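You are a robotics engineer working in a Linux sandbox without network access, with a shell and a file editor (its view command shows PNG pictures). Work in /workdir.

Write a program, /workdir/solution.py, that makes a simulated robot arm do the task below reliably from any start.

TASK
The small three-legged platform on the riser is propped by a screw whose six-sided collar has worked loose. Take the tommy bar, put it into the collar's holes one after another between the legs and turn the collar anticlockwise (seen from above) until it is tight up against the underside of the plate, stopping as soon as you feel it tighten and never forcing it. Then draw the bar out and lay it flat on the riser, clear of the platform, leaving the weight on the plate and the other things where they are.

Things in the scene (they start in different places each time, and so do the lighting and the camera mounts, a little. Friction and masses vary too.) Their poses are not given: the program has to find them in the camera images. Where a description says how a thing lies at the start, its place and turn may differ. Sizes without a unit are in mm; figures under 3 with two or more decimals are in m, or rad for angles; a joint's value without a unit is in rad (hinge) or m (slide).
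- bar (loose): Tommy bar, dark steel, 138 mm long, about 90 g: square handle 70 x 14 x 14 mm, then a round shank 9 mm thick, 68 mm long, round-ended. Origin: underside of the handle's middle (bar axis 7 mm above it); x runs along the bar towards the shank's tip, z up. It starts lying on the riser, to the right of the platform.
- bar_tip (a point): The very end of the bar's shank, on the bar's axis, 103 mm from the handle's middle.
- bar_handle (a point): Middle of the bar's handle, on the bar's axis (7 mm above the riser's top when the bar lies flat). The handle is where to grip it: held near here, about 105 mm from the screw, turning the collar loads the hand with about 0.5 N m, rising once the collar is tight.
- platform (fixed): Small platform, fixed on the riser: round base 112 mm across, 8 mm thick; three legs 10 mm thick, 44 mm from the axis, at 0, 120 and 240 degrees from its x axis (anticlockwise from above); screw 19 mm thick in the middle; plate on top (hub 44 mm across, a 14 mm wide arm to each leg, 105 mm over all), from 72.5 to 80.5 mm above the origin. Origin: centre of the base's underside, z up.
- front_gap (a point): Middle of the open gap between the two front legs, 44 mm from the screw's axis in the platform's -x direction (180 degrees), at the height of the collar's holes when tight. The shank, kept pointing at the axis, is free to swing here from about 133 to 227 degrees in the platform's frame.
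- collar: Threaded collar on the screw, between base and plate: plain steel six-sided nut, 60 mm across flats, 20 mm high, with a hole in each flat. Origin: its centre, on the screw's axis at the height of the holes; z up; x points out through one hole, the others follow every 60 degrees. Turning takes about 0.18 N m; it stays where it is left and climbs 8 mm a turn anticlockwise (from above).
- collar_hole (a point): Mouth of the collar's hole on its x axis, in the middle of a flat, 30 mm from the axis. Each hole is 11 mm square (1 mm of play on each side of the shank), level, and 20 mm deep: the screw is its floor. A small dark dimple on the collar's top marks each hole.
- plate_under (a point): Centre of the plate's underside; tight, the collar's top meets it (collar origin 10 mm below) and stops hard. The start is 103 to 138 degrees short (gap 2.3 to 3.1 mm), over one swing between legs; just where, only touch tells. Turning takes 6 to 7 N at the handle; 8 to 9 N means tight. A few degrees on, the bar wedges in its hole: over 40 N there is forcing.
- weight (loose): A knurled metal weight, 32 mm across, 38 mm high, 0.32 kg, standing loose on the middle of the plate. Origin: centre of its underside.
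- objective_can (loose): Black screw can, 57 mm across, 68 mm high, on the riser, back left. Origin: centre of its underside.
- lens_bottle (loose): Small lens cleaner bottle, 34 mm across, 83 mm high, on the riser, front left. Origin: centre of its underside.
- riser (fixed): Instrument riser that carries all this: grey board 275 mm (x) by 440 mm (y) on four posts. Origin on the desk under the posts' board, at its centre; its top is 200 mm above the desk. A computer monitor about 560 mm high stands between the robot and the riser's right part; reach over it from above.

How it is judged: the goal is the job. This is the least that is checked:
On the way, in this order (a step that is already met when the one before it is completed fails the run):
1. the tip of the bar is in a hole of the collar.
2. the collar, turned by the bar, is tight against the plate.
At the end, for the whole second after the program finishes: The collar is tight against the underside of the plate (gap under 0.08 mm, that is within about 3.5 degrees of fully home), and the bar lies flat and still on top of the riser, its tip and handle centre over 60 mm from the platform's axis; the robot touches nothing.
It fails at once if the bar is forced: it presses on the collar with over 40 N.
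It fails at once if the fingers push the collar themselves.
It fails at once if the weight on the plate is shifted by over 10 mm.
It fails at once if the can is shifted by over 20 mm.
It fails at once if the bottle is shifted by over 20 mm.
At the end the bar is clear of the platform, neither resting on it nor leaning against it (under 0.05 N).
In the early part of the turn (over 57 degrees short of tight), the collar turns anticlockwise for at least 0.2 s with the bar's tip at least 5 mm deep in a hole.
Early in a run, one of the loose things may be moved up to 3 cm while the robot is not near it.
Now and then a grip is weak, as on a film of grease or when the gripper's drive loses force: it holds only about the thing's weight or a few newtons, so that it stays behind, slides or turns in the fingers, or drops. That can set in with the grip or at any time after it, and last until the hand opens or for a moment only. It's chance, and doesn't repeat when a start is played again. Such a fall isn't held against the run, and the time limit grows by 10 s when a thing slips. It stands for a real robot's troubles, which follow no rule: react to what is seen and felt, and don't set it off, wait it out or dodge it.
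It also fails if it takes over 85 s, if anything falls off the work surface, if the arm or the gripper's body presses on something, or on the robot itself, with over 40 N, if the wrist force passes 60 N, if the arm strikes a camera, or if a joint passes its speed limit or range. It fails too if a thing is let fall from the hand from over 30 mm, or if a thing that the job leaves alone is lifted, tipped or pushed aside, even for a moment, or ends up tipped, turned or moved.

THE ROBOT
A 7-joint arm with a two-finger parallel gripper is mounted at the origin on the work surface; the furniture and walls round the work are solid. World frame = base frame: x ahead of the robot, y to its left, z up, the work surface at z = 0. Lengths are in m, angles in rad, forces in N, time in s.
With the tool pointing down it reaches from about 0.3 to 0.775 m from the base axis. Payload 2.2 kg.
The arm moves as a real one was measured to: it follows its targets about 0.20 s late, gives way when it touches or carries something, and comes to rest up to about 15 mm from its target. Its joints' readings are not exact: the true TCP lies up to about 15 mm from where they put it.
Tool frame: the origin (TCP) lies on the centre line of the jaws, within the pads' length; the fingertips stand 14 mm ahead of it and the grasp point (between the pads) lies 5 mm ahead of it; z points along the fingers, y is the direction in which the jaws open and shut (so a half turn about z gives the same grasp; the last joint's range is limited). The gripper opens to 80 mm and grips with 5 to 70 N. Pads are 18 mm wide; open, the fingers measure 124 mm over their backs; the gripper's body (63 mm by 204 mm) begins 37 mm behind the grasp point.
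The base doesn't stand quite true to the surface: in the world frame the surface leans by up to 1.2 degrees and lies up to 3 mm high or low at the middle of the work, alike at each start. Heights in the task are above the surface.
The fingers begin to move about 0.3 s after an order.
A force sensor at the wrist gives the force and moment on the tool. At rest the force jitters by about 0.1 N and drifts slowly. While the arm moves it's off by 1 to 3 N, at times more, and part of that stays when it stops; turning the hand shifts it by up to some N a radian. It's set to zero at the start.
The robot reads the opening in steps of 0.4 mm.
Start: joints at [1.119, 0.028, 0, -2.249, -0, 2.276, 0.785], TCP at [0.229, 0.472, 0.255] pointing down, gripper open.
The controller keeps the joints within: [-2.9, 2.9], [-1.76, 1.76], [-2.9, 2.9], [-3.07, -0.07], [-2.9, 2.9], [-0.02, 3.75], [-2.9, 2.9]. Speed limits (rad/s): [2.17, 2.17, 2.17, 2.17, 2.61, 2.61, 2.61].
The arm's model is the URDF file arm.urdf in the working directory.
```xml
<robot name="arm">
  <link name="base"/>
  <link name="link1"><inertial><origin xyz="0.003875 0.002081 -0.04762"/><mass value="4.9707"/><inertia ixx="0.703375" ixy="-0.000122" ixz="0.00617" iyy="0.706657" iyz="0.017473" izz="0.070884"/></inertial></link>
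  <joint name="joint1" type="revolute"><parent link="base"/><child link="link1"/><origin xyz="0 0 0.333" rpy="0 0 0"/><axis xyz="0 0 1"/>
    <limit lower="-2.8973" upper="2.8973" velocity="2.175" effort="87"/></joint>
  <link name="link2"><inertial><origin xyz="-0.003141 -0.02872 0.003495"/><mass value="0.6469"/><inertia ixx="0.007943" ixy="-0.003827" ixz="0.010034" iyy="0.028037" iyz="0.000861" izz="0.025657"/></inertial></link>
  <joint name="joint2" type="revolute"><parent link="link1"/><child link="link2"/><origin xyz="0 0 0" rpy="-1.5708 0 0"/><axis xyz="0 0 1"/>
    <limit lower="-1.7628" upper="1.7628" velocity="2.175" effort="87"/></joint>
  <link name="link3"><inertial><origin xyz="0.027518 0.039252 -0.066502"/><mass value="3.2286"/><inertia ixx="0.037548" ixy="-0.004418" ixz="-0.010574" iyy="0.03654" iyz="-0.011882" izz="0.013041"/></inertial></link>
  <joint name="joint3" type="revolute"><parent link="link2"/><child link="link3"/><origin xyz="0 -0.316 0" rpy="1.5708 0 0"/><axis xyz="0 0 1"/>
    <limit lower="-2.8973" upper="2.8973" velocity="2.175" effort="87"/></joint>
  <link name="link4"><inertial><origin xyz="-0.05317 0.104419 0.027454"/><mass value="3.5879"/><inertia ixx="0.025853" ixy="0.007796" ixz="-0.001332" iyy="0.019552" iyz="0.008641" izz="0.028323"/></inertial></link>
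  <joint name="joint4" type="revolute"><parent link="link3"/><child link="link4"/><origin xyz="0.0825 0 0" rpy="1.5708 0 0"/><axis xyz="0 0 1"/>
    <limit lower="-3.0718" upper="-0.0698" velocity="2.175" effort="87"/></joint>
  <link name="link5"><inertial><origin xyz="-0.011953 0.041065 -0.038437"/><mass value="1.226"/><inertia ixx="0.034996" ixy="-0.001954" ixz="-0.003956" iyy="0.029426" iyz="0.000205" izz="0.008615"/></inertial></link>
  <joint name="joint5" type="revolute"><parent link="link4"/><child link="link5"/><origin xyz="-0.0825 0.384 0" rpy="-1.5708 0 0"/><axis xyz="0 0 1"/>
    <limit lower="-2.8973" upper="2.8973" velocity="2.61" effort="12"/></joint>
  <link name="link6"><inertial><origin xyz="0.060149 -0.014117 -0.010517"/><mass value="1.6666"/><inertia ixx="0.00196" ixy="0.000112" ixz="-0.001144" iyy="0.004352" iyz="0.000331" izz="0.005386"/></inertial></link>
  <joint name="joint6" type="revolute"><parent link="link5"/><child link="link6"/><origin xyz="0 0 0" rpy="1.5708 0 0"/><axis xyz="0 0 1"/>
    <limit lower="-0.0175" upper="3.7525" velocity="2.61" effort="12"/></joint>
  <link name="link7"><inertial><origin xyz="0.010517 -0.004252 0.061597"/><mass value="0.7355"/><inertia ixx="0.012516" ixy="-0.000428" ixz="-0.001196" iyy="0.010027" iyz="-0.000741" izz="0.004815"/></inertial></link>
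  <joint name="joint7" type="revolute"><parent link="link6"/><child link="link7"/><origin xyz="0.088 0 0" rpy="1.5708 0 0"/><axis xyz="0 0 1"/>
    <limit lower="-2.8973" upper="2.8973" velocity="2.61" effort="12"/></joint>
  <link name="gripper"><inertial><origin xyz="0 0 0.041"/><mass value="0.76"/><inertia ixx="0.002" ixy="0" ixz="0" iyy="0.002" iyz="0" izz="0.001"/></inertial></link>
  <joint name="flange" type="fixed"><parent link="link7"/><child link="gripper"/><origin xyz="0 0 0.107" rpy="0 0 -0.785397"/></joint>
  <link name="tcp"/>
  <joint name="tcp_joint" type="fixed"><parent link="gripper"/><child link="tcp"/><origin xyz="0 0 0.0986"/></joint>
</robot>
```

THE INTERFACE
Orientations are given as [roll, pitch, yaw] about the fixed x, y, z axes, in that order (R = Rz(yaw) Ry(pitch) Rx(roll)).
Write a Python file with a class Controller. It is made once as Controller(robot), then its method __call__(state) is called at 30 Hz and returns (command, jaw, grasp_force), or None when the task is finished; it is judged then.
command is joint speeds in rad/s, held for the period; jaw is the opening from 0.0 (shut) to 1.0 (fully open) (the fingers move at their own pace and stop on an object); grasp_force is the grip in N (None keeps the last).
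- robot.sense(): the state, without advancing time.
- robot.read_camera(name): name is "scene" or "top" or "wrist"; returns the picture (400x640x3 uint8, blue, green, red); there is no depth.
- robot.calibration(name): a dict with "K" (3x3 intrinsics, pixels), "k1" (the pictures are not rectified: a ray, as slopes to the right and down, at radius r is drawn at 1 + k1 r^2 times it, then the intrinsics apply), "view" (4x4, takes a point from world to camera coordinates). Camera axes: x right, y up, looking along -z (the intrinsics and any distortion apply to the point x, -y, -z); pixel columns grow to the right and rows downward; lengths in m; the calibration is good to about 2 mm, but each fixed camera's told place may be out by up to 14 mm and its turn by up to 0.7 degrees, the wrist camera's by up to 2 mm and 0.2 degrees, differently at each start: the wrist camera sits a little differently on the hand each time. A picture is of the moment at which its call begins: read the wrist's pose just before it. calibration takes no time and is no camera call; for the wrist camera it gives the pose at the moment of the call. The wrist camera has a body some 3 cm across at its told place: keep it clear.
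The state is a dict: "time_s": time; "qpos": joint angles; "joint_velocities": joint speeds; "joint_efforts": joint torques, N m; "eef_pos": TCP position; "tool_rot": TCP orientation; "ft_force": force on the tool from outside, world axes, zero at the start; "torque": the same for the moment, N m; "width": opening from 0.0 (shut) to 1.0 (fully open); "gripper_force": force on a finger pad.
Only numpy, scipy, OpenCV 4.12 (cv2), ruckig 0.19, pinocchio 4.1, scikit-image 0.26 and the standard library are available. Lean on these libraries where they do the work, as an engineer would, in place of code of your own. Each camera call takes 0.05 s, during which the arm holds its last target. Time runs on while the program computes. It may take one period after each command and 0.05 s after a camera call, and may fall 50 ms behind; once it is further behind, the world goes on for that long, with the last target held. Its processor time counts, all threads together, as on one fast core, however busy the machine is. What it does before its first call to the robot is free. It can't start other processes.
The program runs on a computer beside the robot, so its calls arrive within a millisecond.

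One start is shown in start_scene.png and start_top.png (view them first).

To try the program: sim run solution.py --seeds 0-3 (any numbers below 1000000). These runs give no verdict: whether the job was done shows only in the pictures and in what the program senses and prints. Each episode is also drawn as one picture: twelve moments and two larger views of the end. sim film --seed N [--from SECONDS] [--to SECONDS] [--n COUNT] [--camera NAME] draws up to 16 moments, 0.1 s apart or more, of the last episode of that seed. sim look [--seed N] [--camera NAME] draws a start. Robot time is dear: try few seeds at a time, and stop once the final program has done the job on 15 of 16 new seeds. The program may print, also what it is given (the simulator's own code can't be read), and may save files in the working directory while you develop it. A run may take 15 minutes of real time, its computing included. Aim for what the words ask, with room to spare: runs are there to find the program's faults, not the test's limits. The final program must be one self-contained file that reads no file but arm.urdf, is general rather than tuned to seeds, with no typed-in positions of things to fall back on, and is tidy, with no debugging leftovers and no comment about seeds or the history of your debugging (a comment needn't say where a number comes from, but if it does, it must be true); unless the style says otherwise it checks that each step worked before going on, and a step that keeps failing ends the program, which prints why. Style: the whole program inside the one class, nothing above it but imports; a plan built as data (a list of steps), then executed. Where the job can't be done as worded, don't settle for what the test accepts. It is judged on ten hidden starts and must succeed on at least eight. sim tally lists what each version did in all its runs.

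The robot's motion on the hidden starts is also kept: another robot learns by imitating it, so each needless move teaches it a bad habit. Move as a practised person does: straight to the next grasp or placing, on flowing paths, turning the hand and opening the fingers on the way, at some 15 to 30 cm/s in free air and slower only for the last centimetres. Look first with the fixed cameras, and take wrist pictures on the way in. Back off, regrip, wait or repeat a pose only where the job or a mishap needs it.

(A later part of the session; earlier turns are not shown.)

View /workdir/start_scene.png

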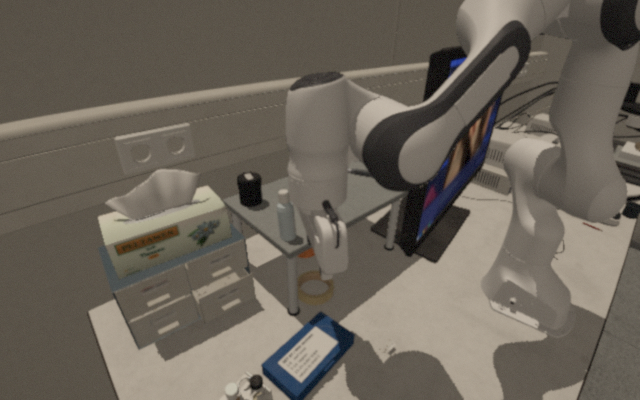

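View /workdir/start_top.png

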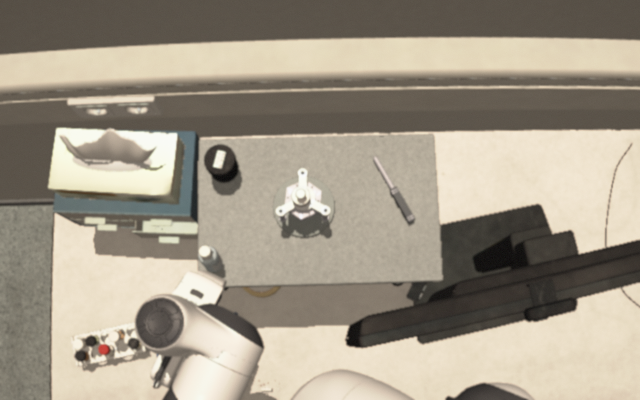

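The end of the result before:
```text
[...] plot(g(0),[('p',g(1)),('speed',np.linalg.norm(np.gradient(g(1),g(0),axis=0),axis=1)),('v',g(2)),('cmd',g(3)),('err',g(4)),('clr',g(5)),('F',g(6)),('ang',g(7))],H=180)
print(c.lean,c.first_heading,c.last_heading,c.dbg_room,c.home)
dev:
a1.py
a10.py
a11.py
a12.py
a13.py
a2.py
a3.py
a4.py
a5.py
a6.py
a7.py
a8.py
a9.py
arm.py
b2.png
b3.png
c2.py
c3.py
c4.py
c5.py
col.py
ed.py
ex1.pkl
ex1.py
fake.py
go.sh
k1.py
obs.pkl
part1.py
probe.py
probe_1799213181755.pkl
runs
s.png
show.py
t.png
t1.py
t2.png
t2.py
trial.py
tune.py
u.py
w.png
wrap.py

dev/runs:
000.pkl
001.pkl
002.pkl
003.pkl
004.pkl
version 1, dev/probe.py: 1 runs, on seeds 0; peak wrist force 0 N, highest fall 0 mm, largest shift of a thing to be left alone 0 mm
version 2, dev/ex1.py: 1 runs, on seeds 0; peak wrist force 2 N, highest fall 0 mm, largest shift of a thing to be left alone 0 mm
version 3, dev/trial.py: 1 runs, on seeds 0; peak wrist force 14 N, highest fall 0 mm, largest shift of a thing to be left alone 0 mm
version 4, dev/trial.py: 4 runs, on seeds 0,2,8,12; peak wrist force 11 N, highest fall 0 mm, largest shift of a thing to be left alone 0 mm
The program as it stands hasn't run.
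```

```bash
cd /workdir && sed -n 254,284p solution.py; python -m dev.show 3 0 32
```

```text

    def _leg_heads(self, cal):
        angles = cal[self.YAW] + np.radians([0, 120, 240])
        return cal[self.PLATFORM] + [0, 0, self.PLATE_TOP] + self.LEG_RADIUS * np.array([*map(self._ahead, angles)])

    def _look(self):
        """A wrist picture, taken without stopping."""
        yield from self._tick(lead=0.035)
        self.state = self.robot.sense()
        self.seen_at = self.state["qpos"]
        return self._picture("wrist", self._wrist_from_work(self.seen_at, self.cal))

    def _calibrate(self, view):
        """Refines the joint offsets, the riser's lean, the camera's mount and the platform's pose.

        Returns the view with its pose corrected, or None if the platform's screw heads are not in it.
        """
        plate = self.axis + [0, 0, self.PLATE_TOP]
        heads = self._leg_heads(self.cal)
        if not self.sightings:
            found = self._find_legs(view, plate, 0.09, 0.0005)
            if found is None:
                return None
            heads += found[0] - plate
        spots = self._spots(view, heads.mean(axis=0), 0.06, 0.0005, 0.0053, 0.2)[0]
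        gaps = np.linalg.norm(heads[:, None] - spots, axis=2)
        legs, nearest = np.nonzero(gaps < (0.004 if self.sightings > 1 else 0.007))
        if len(set(legs)) != len(legs) or len(legs) < (1 if self.sightings > 2 else 2):
            return None
        pixels = self._project(view, spots[nearest])
        self.covariance[self.PLATFORM, self.PLATFORM] += np.eye(3) * 0.00012 ** 2
```

View /workdir/dev/w.png

View /workdir/dev/t.png

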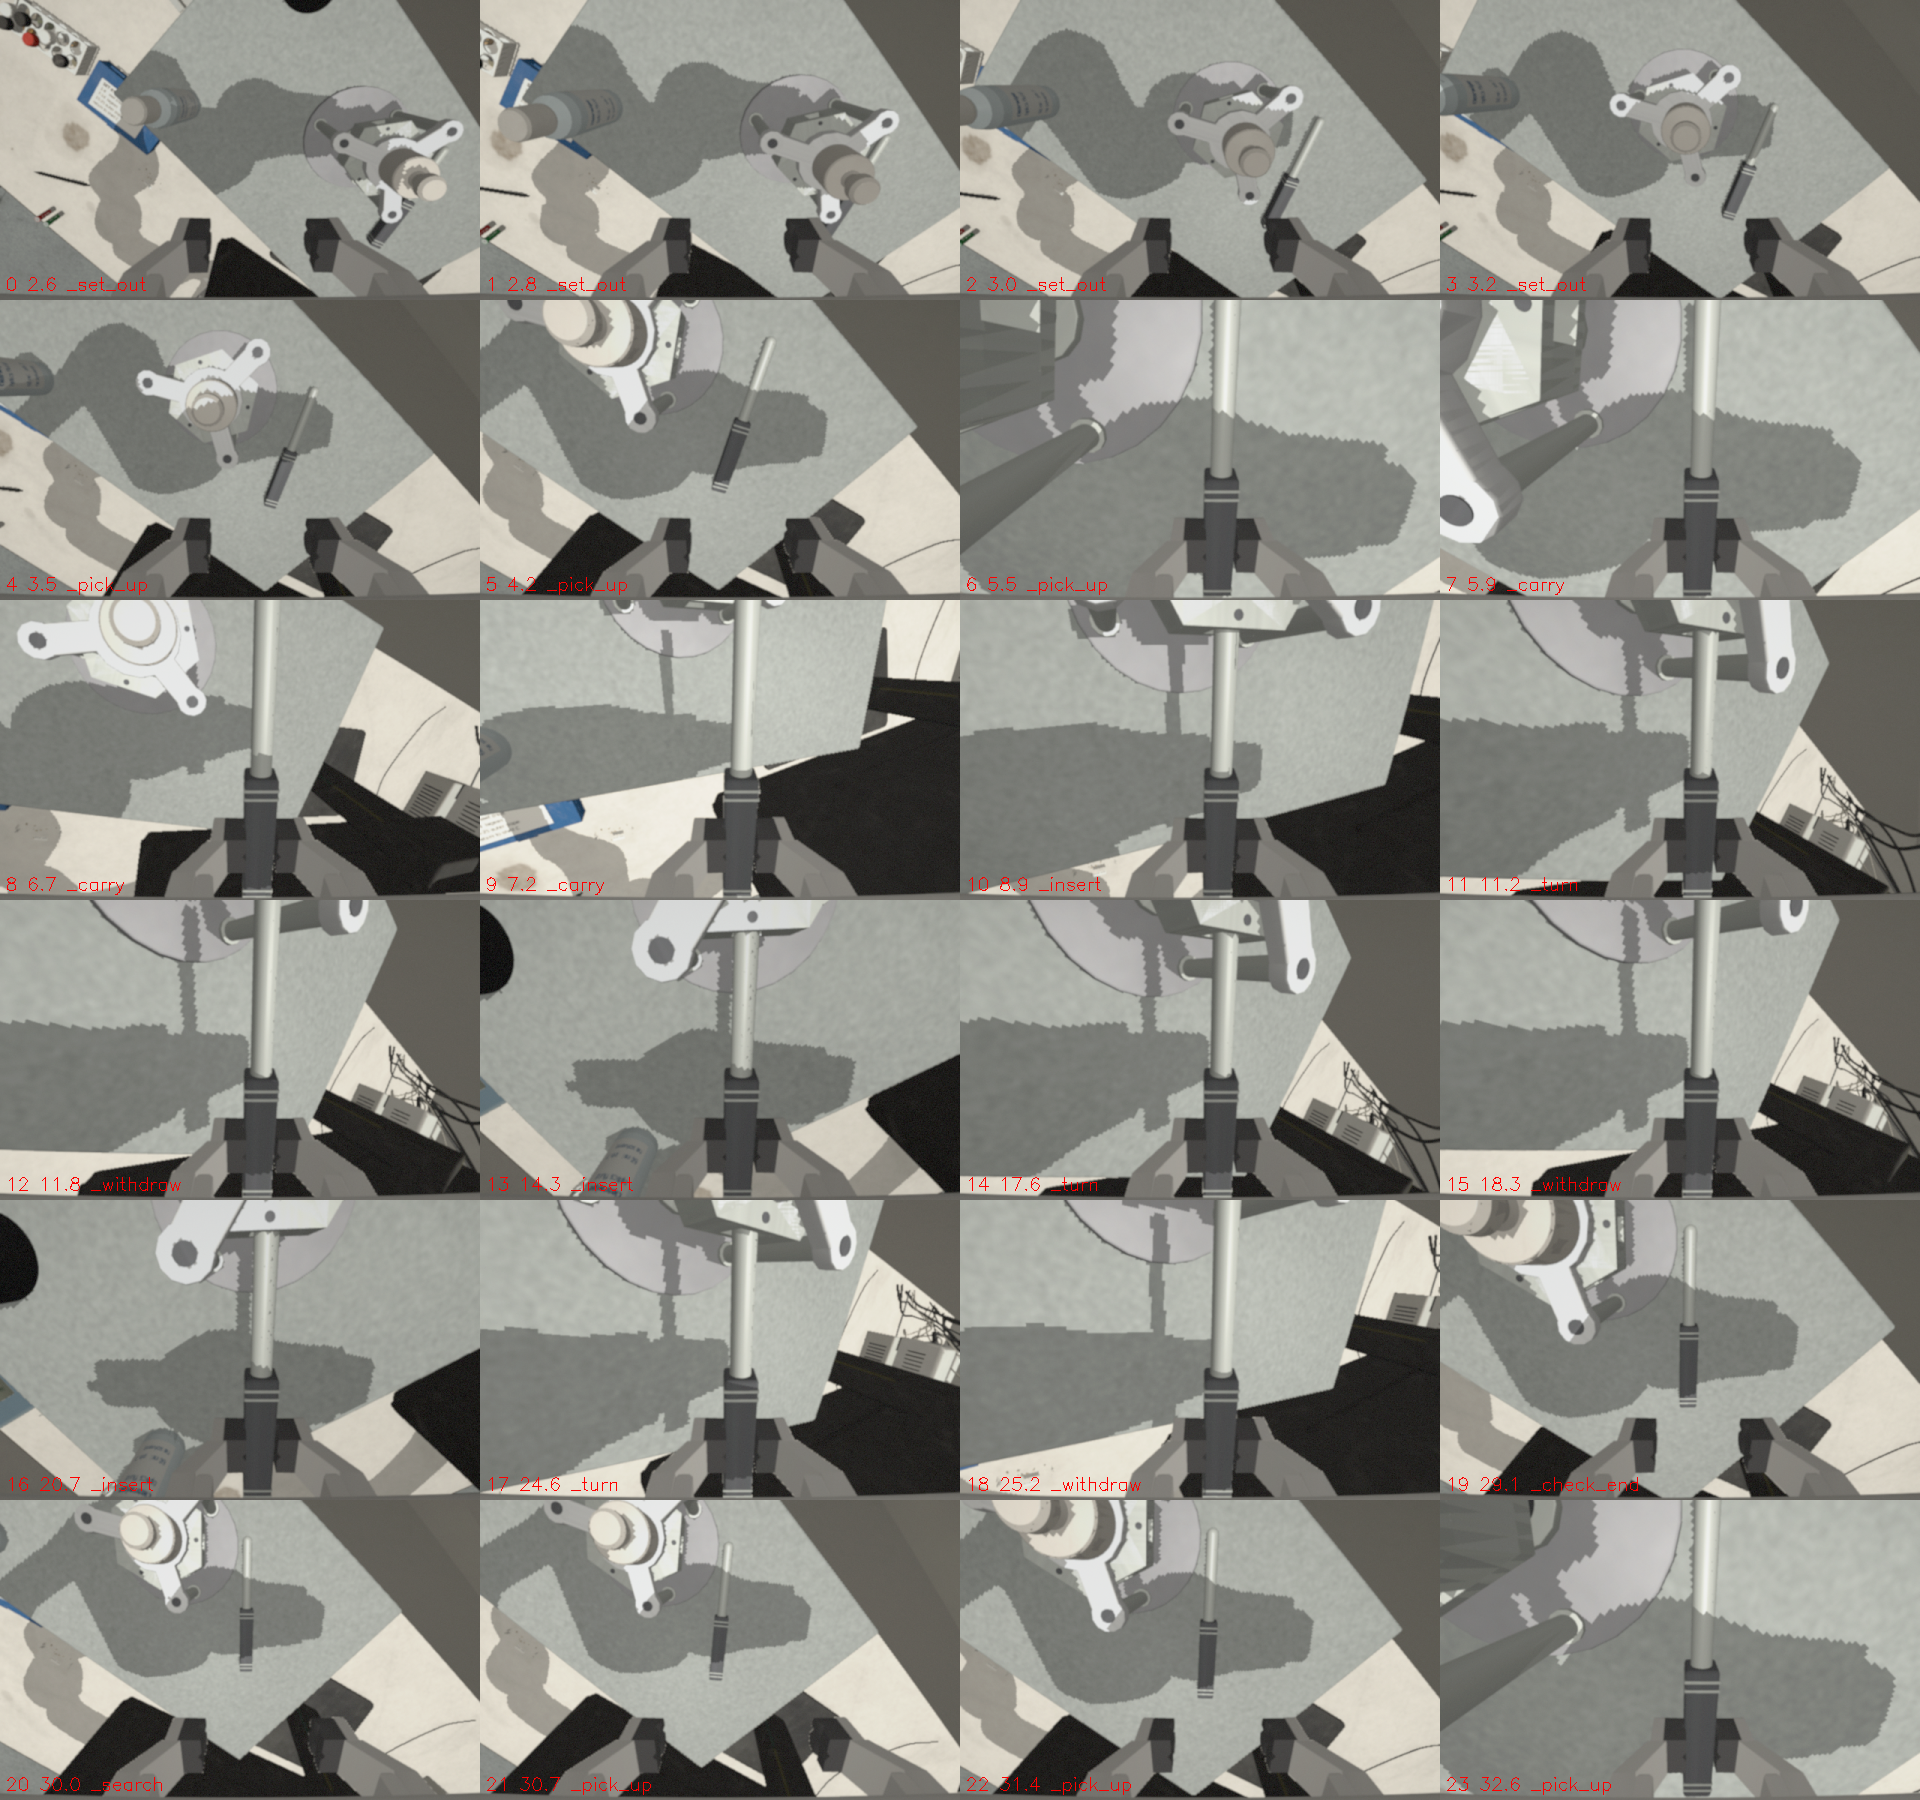

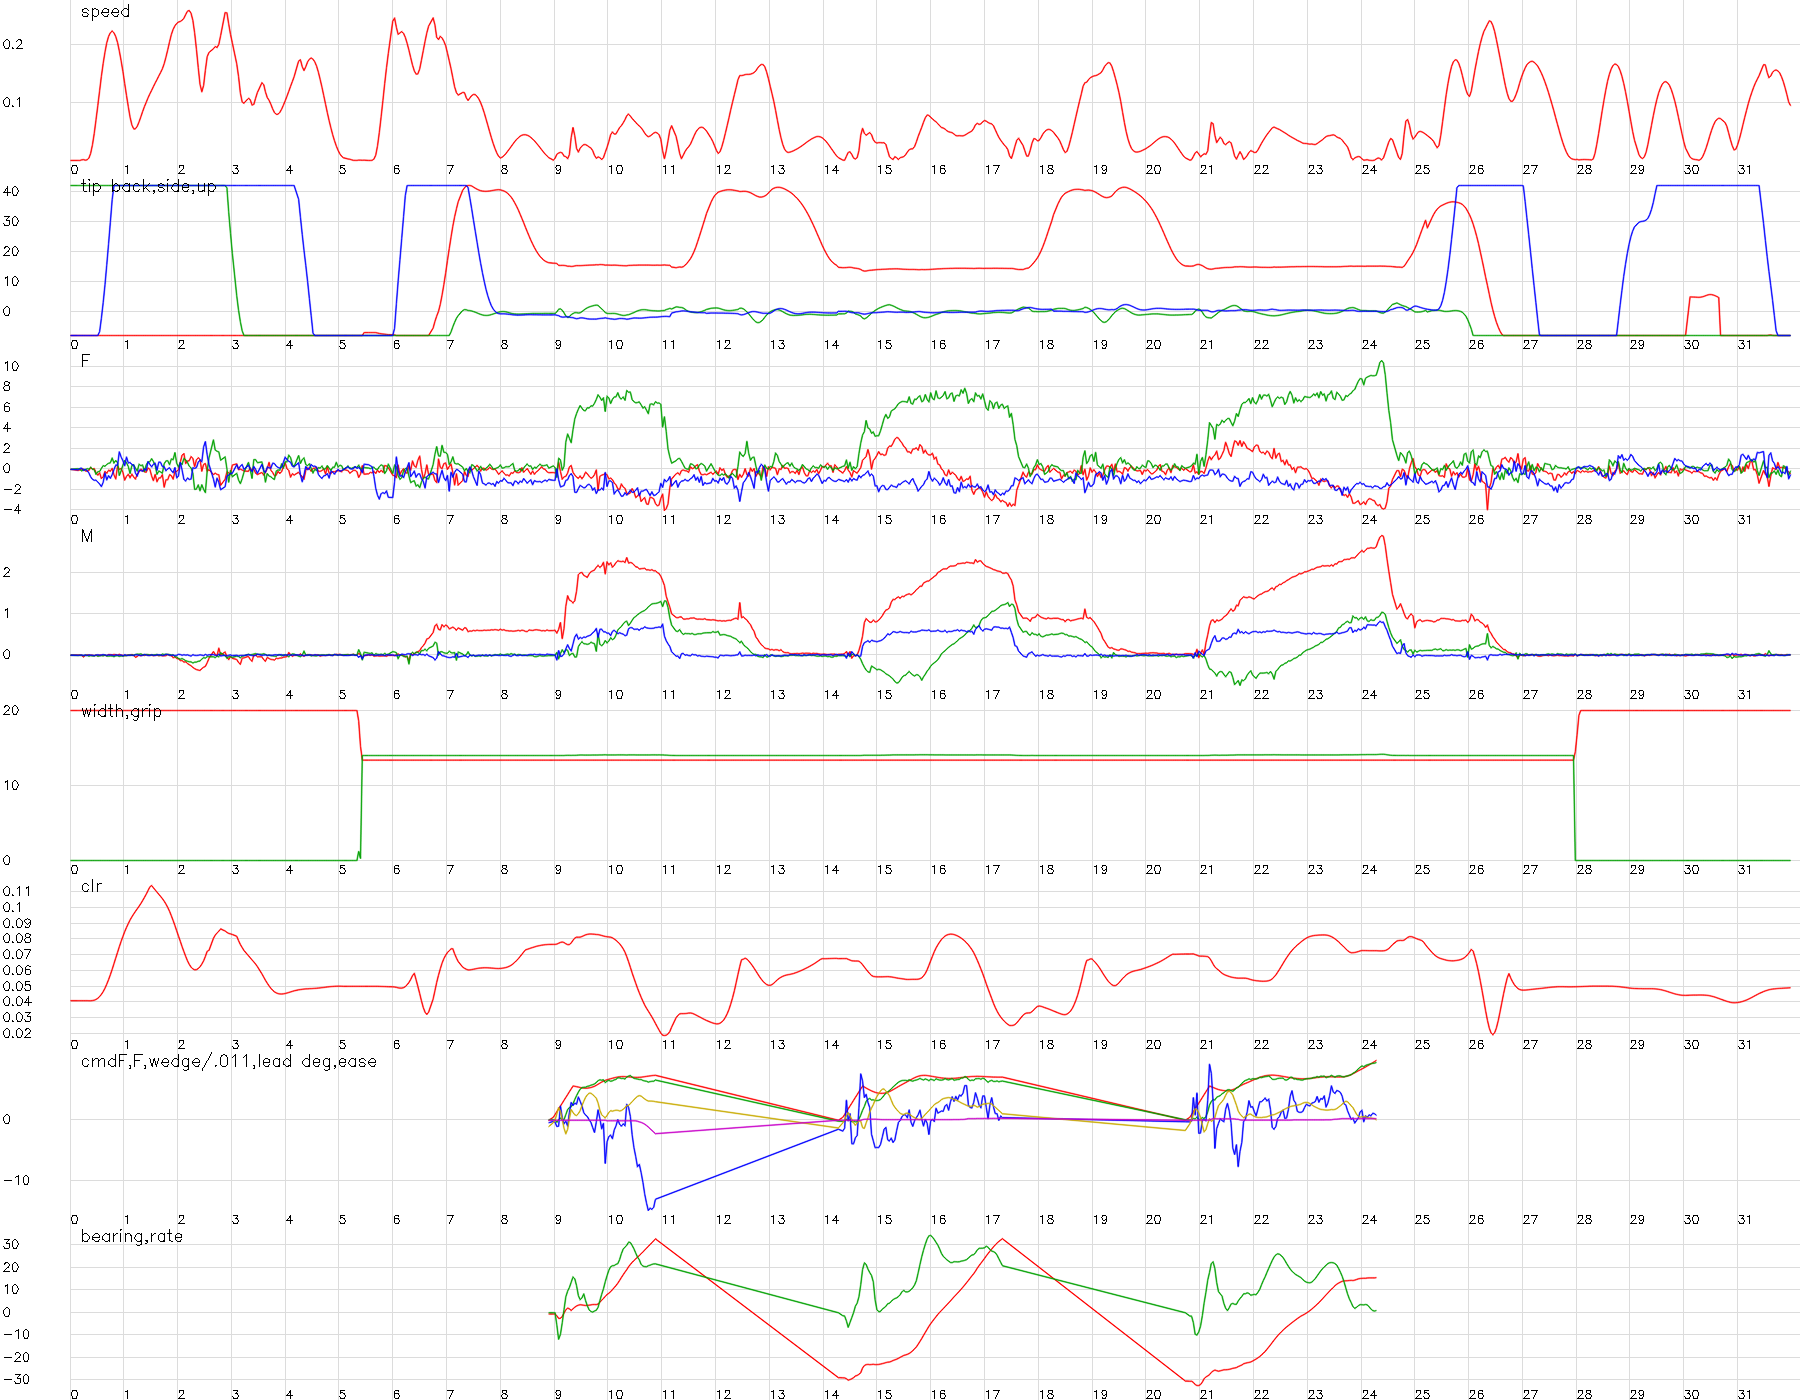

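```bash
cd /workdir && cat > dev/a14.py <<'E'
from dev.show import *
for n in (1,2,3,4):
    log,pics,_=load(n);A=[];B=[]
    for l in log:
        if l['step'] in('_change_hole','_carry','_set_out'):
            R=Ro.from_euler('xyz',l['st']['tool_rot']).as_matrix()
            if l['step']=='_set_out': continue
            A.append(np.c_[np.cross(R[:,2],[0,0,-1]),np.cross(R[:,0],[0,0,-1]),np.cross(R[:,1],[0,0,-1]),np.eye(3)]);B.append(l['st']['torque'])
    A=np.vstack(A);B=np.hstack(B);x=np.linalg.lstsq(A,B,rcond=None)[0];print(n,x.round(3),(A@x-B).std().round(3))
E
python -m dev.a14; python -m dev.show 2
```

```text
1 [ 1.768  0.102  0.042 -0.096 -0.105 -0.008] 0.037
2 [ 1.798  0.114  0.    -0.055 -0.097 -0.005] 0.042
3 [ 1.783  0.109  0.028 -0.06  -0.089 -0.005] 0.043
4 [ 0.725  0.112  0.04  -0.022 -0.09  -0.004] 0.03
```

View /workdir/dev/w.png

View /workdir/dev/t.png

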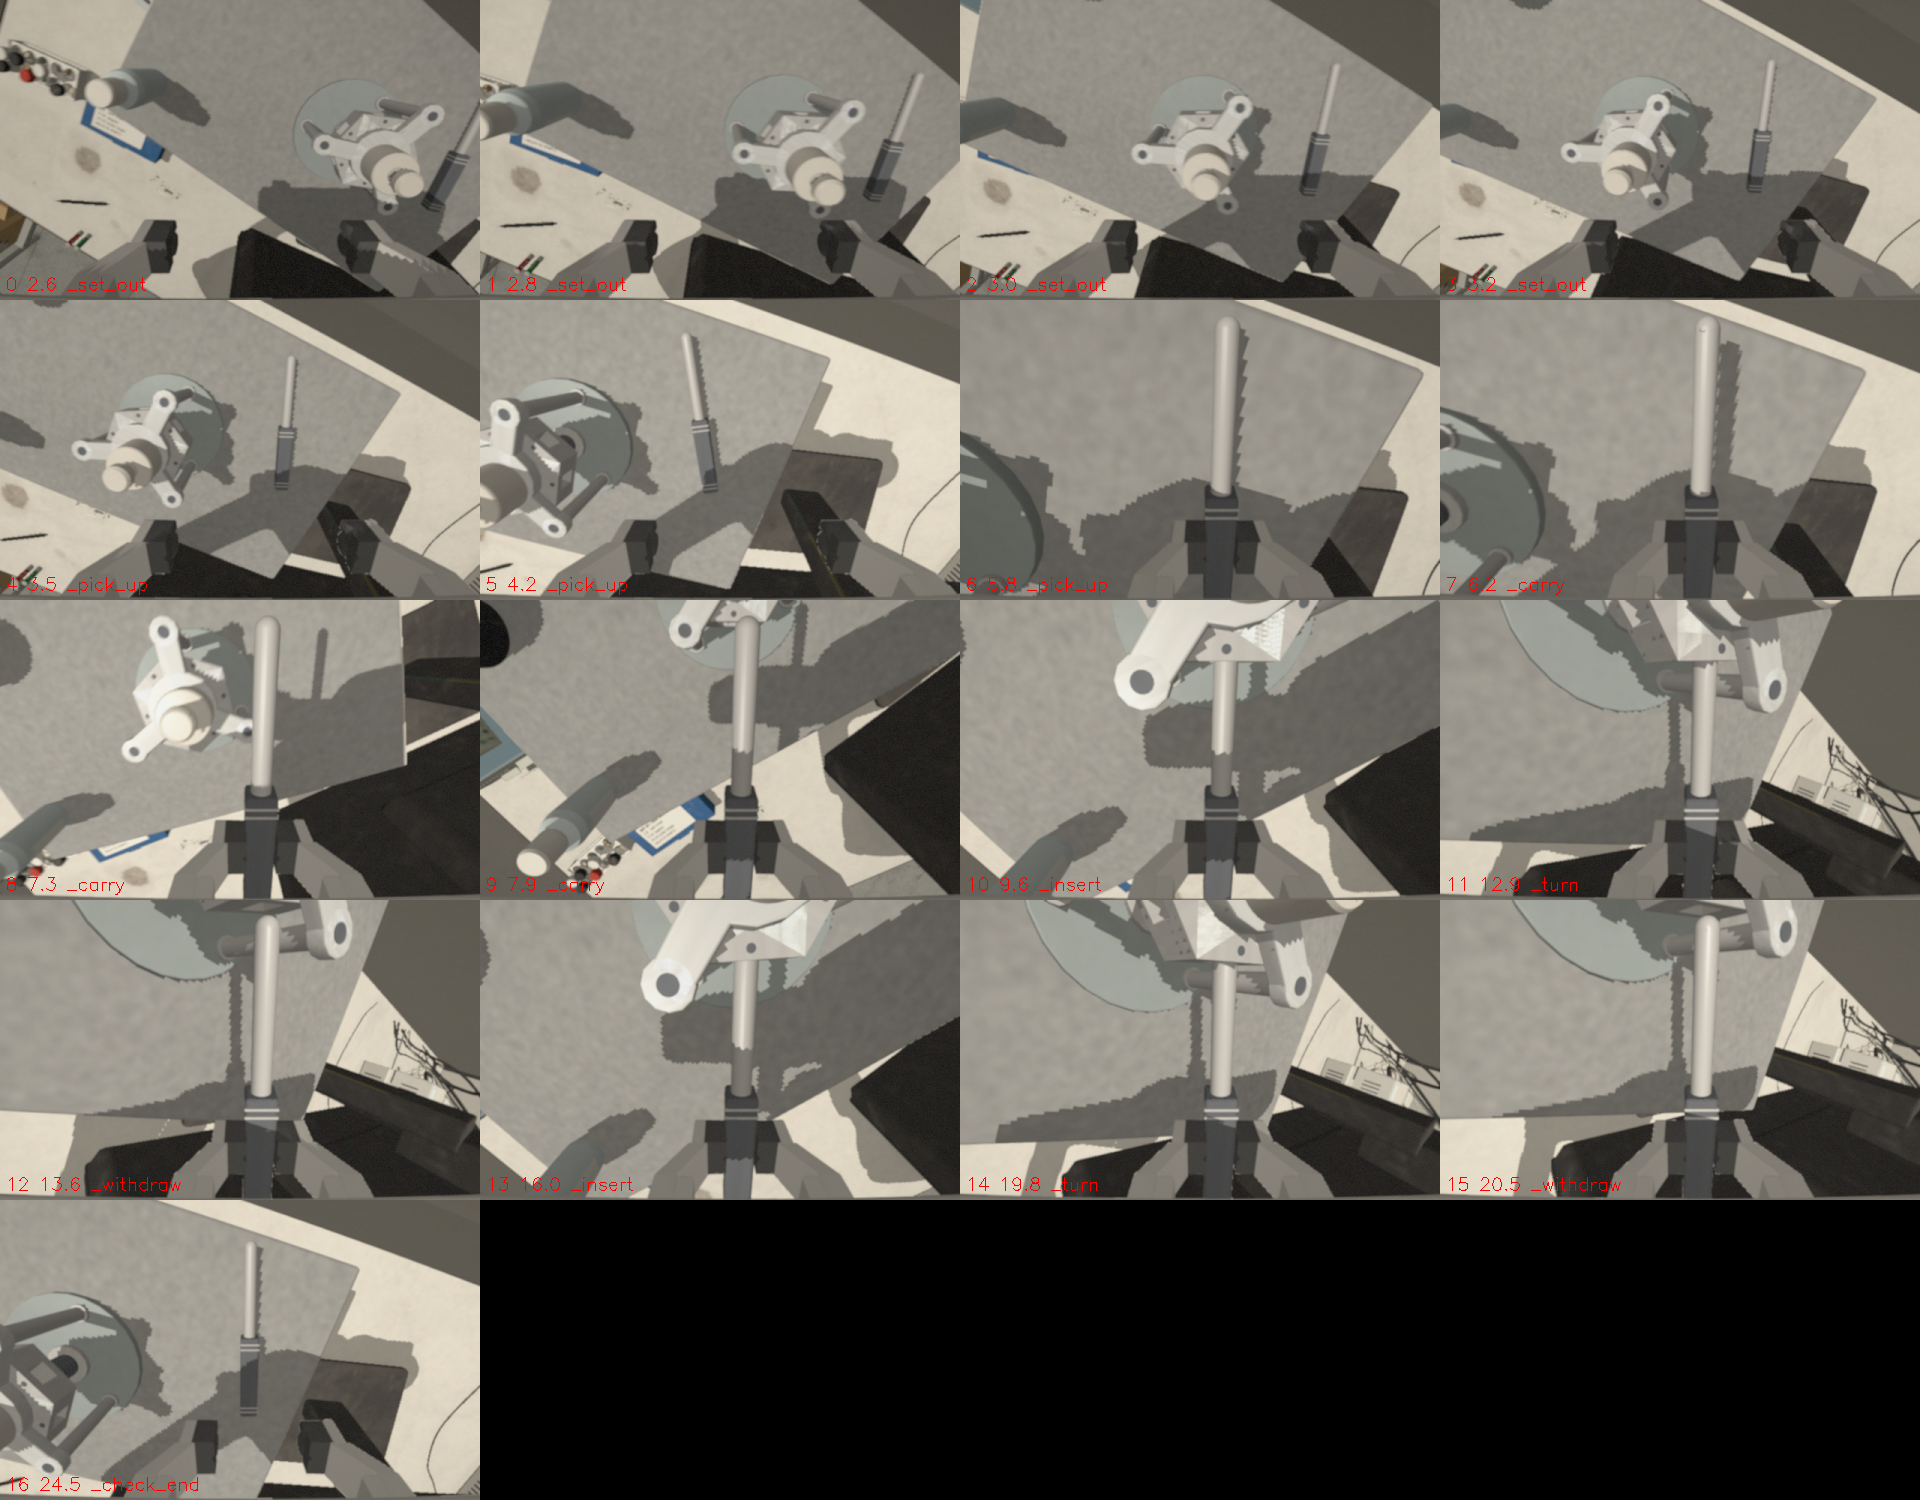

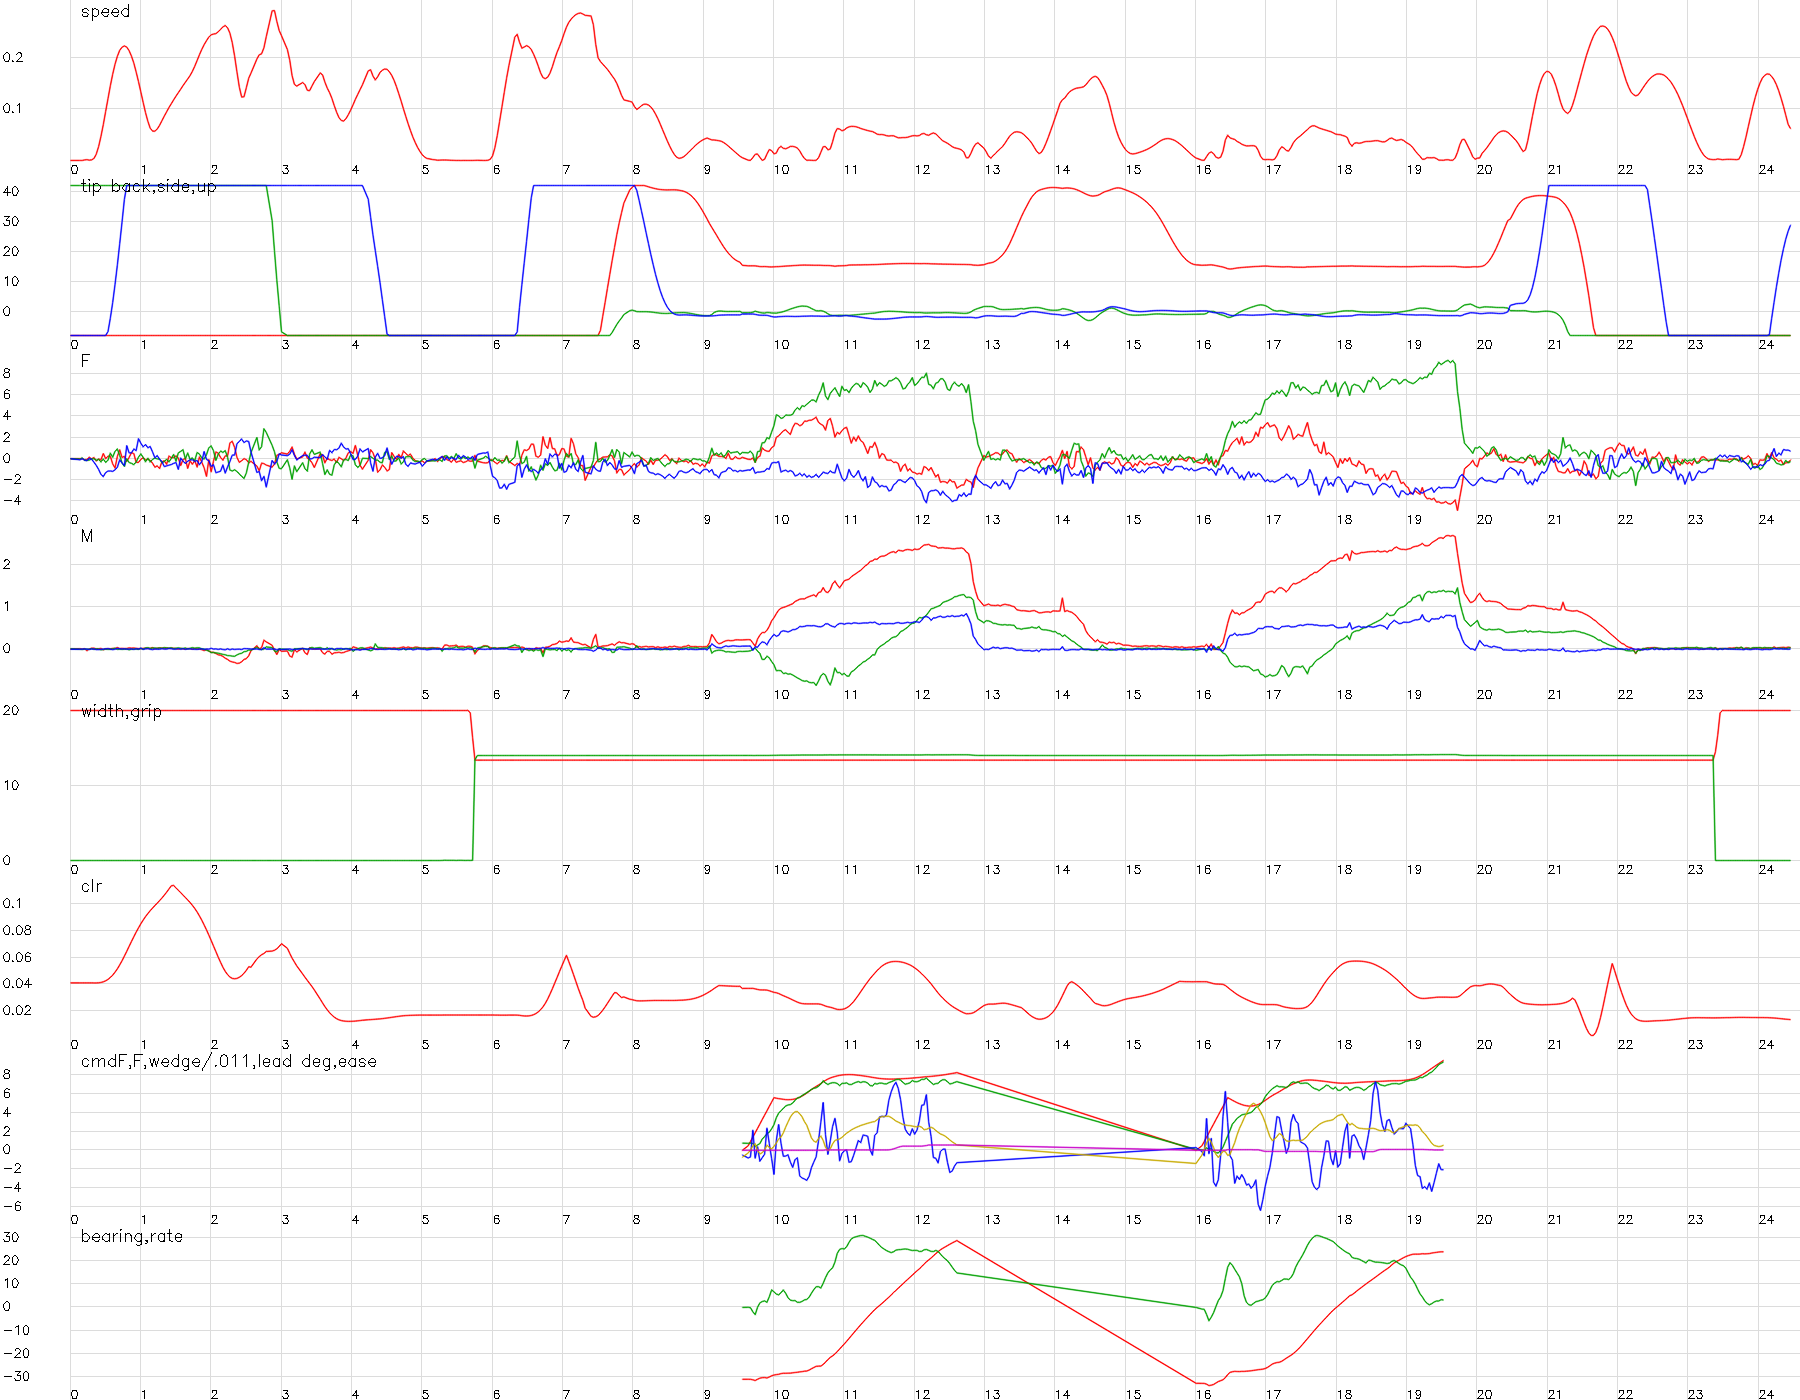

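```bash
cd /workdir && cat > dev/a15.py <<'E'
from dev.a11 import *
from scipy.optimize import least_squares
np.set_printoptions(precision=2,suppress=True,linewidth=200)
tiles=[]
for n in map(int,sys.argv[1:]):
    c,W,log=mk(n);obs=[];cal0=c.cal.copy()
    for i,p in enumerate(W[:20]):
        v=p['v'];h=c._leg_heads(c.cal);s=c._spots(v,h.mean(0),.06,.0005,.0053,.2)[0]
        g=np.linalg.norm(h[:,None]-s,axis=2);L,N=np.nonzero(g<.004)
        if len(L): obs.append((i,p,L,c._project(v,s[N])))
    sig=np.repeat([0.015,0.015,0.0012,0.002,0.05,0.05,0.04],[7,2,3,3,2,1,1]);m0=np.r_[np.zeros(15),cal0[15:]]
    def res(x):
        cal=m0+sig*x
        return [c._project(p['v']._replace(from_work=c._wrist_from_work(p['st']['qpos'],cal)),c._leg_heads(cal)[L])-px for i,p,L,px in obs]
    f=least_squares(lambda x:np.r_[x,np.vstack(res(x)).ravel()/.35],(cal0-m0)/sig,loss='soft_l1',f_scale=3);cal=m0+sig*f.x
    print('run',n,'online',cal0*1e3);print('   batch',cal*1e3,f.cost)
    for (i,p,L,px),r in zip(obs,res(f.x)):
        print('  ',i,'%.1f'%p['st']['time_s'],p['step'],L,r.ravel(),'F',p['st']['ft_force'],'v %.2f'%np.abs(p['st']['joint_velocities']).max())
    row=[]
    for i,p in enumerate(W[:20]):
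        if p['step'] in('_insert','_turn'):
            v=p['v']._replace(from_work=c._wrist_from_work(p['st']['qpos'],cal));top=cal[15:18]+[0,0,p['goal']['aim'][2]-p['cal'][17]+.0103]
            s=c._spots(v,top,.033,.0003,.0025,.2)[0];a=(s-top)@[1,1j,0];print('   dimples',i,p['step'],'heading %.1f'%np.degrees(p['goal']['heading']),[(round(abs(z)*1e3,1),round(np.degrees(np.angle(-z)),1)) for z in a if abs(abs(z)-.0264)<.003])
E
python -m dev.a15 1 2 3 4
```

```text
run 1 online [  -7.66    3.91    2.75   -7.7    28.68  -10.28    9.1     6.52   -7.15    0.38   -1.92    0.24   -0.44    0.49    0.17  480.75  259.12  208.65 -150.94]
   batch [  -1.28    2.65    2.98   -6.41   28.6   -12.85    8.93    9.11  -10.04    0.27   -1.94    0.09   -0.82    1.72    0.16  477.74  262.19  210.48 -143.3 ] 16.648641509904863
   0 2.6 _set_out [0 1 2] [ 0.02  0.27 -0.22  0.13  0.32 -1.36] F [0.23 0.52 0.28] v 0.93
   1 2.8 _set_out [0 1 2] [-0.12  0.17 -0.11 -0.02 -0.05  0.16] F [ 0.88  1.42 -2.48] v 0.41
   2 3.0 _set_out [0 1 2] [ 0.15 -0.01  0.14 -0.01  0.19  0.1 ] F [ 0.29 -1.95  0.71] v 0.33
   3 3.2 _set_out [0 1 2] [-0.11  0.04 -0.04 -0.06  0.54 -0.38] F [ 0.36 -0.92  0.71] v 0.23
   4 3.5 _pick_up [0 1 2] [-0.26  0.06 -0.24 -0.06 -0.05  0.02] F [ 0.25  0.26 -0.01] v 0.36
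   8 6.8 _carry [1 2] [ 0.22 -0.08 -0.03  0.06] F [ 1.47 -0.52  0.1 ] v 1.21
   9 7.4 _carry [1] [0.18 0.07] F [-0.24  0.4   0.13] v 0.31
   10 9.1 _insert [1 2] [-0.   -0.18  0.07  0.17] F [ 0.19 -0.76 -1.  ] v 0.01
   11 11.9 _turn [2] [-0.14  0.04] F [-1.01  0.07 -1.12] v 0.38
   12 12.5 _withdraw [2] [ 0.09 -0.07] F [ 0.16  0.34 -1.32] v 0.15
   13 15.0 _insert [1] [ 0.1  -0.04] F [ 0.5  -0.68 -0.93] v 0.01
   14 18.4 _turn [2] [-0.19  0.04] F [ 0.04  0.71 -0.67] v 0.24
   15 19.0 _withdraw [2] [0.17 0.09] F [ 0.01 -0.13 -1.06] v 0.15
   16 21.5 _insert [1] [ 0.05 -0.06] F [ 0.53 -0.61 -0.94] v 0.00
   17 23.6 _turn [1] [-0.57  0.1 ] F [ 2.65  2.1  -1.57] v 0.34
   18 24.2 _withdraw [1] [0.07 0.01] F [ 0.7  -0.33 -0.66] v 0.13
   dimples 10 _insert heading -14.9 [(np.float64(26.5), np.float64(-14.3))]
   dimples 11 _turn heading 30.7 [(np.float64(26.5), np.float64(31.6)), (np.float64(28.9), np.float64(91.5))]
   dimples 13 _insert heading -31.1 [(np.float64(26.5), np.float64(-90.7)), (np.float64(26.5), np.float64(-30.6)), (np.float64(26.4), np.float64(29.5)), (np.float64(25.2), np.float64(-51.7))]
   dimples 14 _turn heading 30.5 [(np.float64(26.5), np.float64(28.8)), (np.float64(27.2), np.float64(88.2)), (np.float64(26.5), np.float64(-31.1))]
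   dimples 16 _insert heading -31.9 [(np.float64(26.5), np.float64(-91.2)), (np.float64(26.5), np.float64(-31.2)), (np.float64(26.5), np.float64(28.8)), (np.float64(25.3), np.float64(-51.8))]
   dimples 17 _turn heading -24.2 [(np.float64(26.5), np.float64(-28.0)), (np.float64(26.5), np.float64(32.1)), (np.float64(25.3), np.float64(-52.1))]
run 2 online [  -2.48   17.81   -8.36   -7.23   22.55   -3.66    8.28    5.89    5.44    2.61   -2.89    1.68   -0.13   -0.45    0.09  449.84  229.2   208.82 -122.1 ]
   batch [  -0.82   17.97   -7.68   -5.68   21.59   -8.58    7.12    3.06   -2.38    2.45   -2.64    1.54    0.7     2.57    0.12  446.04  231.47  210.96 -117.45] 36.54841032455009
   0 2.6 _set_out [0 1 2] [ 0.15  0.16 -0.05  0.38  0.29  0.33] F [-0.26  0.58  0.63] v 0.91
   1 2.8 _set_out [0 1 2] [-0.42 -0.    0.17 -0.22 -0.01 -0.01] F [-0.6   2.49 -2.67] v 0.48
   2 3.0 _set_out [0 1 2] [-0.14  0.09  0.35 -0.21 -0.17 -0.1 ] F [ 0.56 -0.94  0.35] v 0.45
   3 3.2 _set_out [0 1 2] [ 0.13  0.05  0.08 -0.2  -0.15 -0.07] F [-0.02 -1.23 -0.11] v 0.23
   4 3.5 _pick_up [0 1 2] [-0.18 -0.16 -0.37 -0.35 -0.56 -0.24] F [-0.83  0.41  0.14] v 0.29
   5 4.2 _pick_up [0 2] [-0.15  0.16 -0.6   0.71] F [-0.98  0.05  0.65] v 0.30
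   8 7.3 _carry [0 1 2] [ 0.43 -0.06  0.15  0.3   0.8  -1.73] F [-2.04 -0.93 -1.29] v 1.45
   9 7.9 _carry [1] [-0.82  0.29] F [-1.53  0.59 -0.72] v 0.28
   10 9.6 _insert [1] [ 0.02 -0.17] F [ 0.13  0.59 -1.17] v 0.01
   13 16.0 _insert [1] [0.02 0.22] F [-0.28 -0.22 -1.11] v 0.01
   16 24.5 _check_end [2] [ 1.05 -0.13] F [-0.11 -0.2   1.16] v 0.07
   dimples 10 _insert heading -31.8 [(np.float64(26.7), np.float64(-33.0))]
   dimples 11 _turn heading 27.0 [(np.float64(27.2), np.float64(16.4))]
   dimples 13 _insert heading -34.2 [(np.float64(26.5), np.float64(-31.5)), (np.float64(26.8), np.float64(-89.9))]
   dimples 14 _turn heading 21.7 [(np.float64(27.4), np.float64(9.7))]
run 3 online [  2.99   3.78   5.63  -7.15  28.85  -7.28   8.3    9.21  -6.98  -1.09  -1.26   0.85  -0.13   0.27   0.14 471.35 253.77 208.16 -74.72]
   batch [  0.21   3.11   3.89  -7.01  29.12 -15.09   7.27   6.09 -15.89  -1.44  -0.97   0.31  -1.11  -0.48   0.13 467.57 253.73 211.78 -76.87] 11.064604125718523
   0 2.6 _set_out [0 1 2] [ 0.   -0.01  0.06  0.13 -0.23  0.05] F [-0.04  1.1   0.46] v 0.92
   1 2.8 _set_out [0 1 2] [-0.13 -0.11 -0.14  0.12 -0.28 -0.18] F [-1.56  0.88 -1.98] v 0.42
   2 3.0 _set_out [0 1 2] [0.36 0.08 0.32 0.11 0.1  0.02] F [ 0.41 -0.73 -0.39] v 0.31
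   3 3.2 _set_out [0 1 2] [ 0.22 -0.03  0.12  0.14  0.07 -0.08] F [-0.16 -0.3  -0.01] v 0.18
   4 3.5 _pick_up [0 1 2] [ 0.15  0.08  0.04  0.18  0.09 -0.13] F [-0.51  0.64 -0.39] v 0.25
   5 4.2 _pick_up [2] [-0.03 -0.02] F [-0.55  0.27  0.24] v 0.31
   8 6.7 _carry [1 2] [ 0.01  0.21  0.13 -0.03] F [-0.53 -0.94 -0.54] v 1.73
   11 11.2 _turn [2] [0.16 0.17] F [-0.95  0.6  -1.64] v 0.63
   13 14.3 _insert [1] [0.01 0.03] F [-0.07  0.08 -0.98] v 0.01
   14 17.6 _turn [2] [0.11 0.05] F [-1.54  1.24 -1.09] v 0.37
   16 20.7 _insert [1] [-0.01  0.  ] F [ 0.07  0.09 -1.08] v 0.01
   17 24.6 _turn [2] [-0.3  -0.33] F [-1.01  2.89 -1.37] v 0.21
   19 29.1 _check_end [2] [-0.75 -0.36] F [-0.03  0.09  0.85] v 0.07
   dimples 10 _insert heading -1.6 [(np.float64(26.6), np.float64(-2.1))]
   dimples 11 _turn heading 31.3 [(np.float64(26.7), np.float64(31.0))]
   dimples 13 _insert heading -30.0 [(np.float64(26.6), np.float64(-28.3))]
   dimples 14 _turn heading 31.0 [(np.float64(26.8), np.float64(27.9))]
   dimples 16 _insert heading -31.9 [(np.float64(26.6), np.float64(-30.5))]
   dimples 17 _turn heading 13.6 [(np.float64(26.7), np.float64(7.7))]
run 4 online [ -6.09   3.12   1.31 -11.25  28.47  -7.88  11.09  10.2   -1.52   0.18  -0.72   1.3   -0.55   1.19  -0.06 490.95 317.83 206.58 150.58]
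   batch [ -1.68   0.61   2.03  -9.2   29.11 -15.62   8.37   6.89 -12.52  -0.24  -0.68   1.     2.21   3.48   0.15 484.45 322.43 209.55 159.8 ] 63.4723043088825
   0 2.4 _set_out [0 1 2] [ 0.   -0.2  -0.28 -0.05  0.04  0.05] F [ 1.48 -1.11  1.44] v 1.09
   1 2.6 _set_out [1 2] [0.08 0.18 0.53 0.34] F [-0.26  1.62 -1.12] v 0.91
   2 2.8 _set_out [1 2] [-1.61 -0.17 -0.95 -0.2 ] F [ 0.22  2.07 -1.68] v 0.33
   3 3.0 _set_out [1 2] [-1.17 -0.01 -0.69  0.03] F [-0.76 -0.67  1.41] v 0.40
   4 3.5 _pick_up [2] [-0.16  0.56] F [-1.4   0.93  0.04] v 0.56
   8 7.1 _carry [1 2] [ 2.15 -0.09  3.02 -0.36] F [ 0.4   0.95 -1.48] v 1.10
   9 7.6 _carry [1] [ 0.19 -1.07] F [-0.81  1.64 -1.24] v 0.27
   10 9.3 _insert [1] [-0.13  0.07] F [-0.25  1.54  0.23] v 0.02
   11 12.7 _turn [2] [0.39 0.03] F [-1.56  1.16 -0.88] v 0.36
   12 13.4 _withdraw [2] [0.05 0.09] F [-0.6   0.17 -0.69] v 0.14
   13 15.8 _insert [1] [-0.12 -0.13] F [-0.14  0.53  0.44] v 0.03
   14 19.1 _turn [2] [ 0.28 -0.12] F [-2.33  1.1   0.06] v 0.40
   15 19.8 _withdraw [2] [0.12 0.09] F [-0.31 -0.11 -0.77] v 0.15
   16 22.2 _insert [1] [ 0.3  -0.01] F [-0.31  0.73  0.28] v 0.01
   17 24.2 _turn [1 2] [-0.39  0.24 -0.2   0.19] F [ 0.05  2.87 -0.31] v 0.40
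   dimples 10 _insert heading -11.8 [(np.float64(26.5), np.float64(-12.0)), (np.float64(26.9), np.float64(-72.8)), (np.float64(26.1), np.float64(48.0)), (np.float64(26.9), np.float64(-36.9))]
   dimples 11 _turn heading 48.6 [(np.float64(25.9), np.float64(111.9)), (np.float64(26.4), np.float64(-7.4)), (np.float64(26.2), np.float64(52.9))]
   dimples 13 _insert heading -7.6 [(np.float64(26.5), np.float64(-8.0)), (np.float64(26.1), np.float64(53.7))]
   dimples 14 _turn heading 48.4 [(np.float64(26.1), np.float64(107.8)), (np.float64(26.4), np.float64(-11.6)), (np.float64(26.3), np.float64(48.0))]
   dimples 16 _insert heading -12.7 [(np.float64(26.7), np.float64(-71.9)), (np.float64(26.5), np.float64(-12.3)), (np.float64(26.1), np.float64(47.7))]
   dimples 17 _turn heading -2.9 [(np.float64(26.5), np.float64(-7.8))]
```

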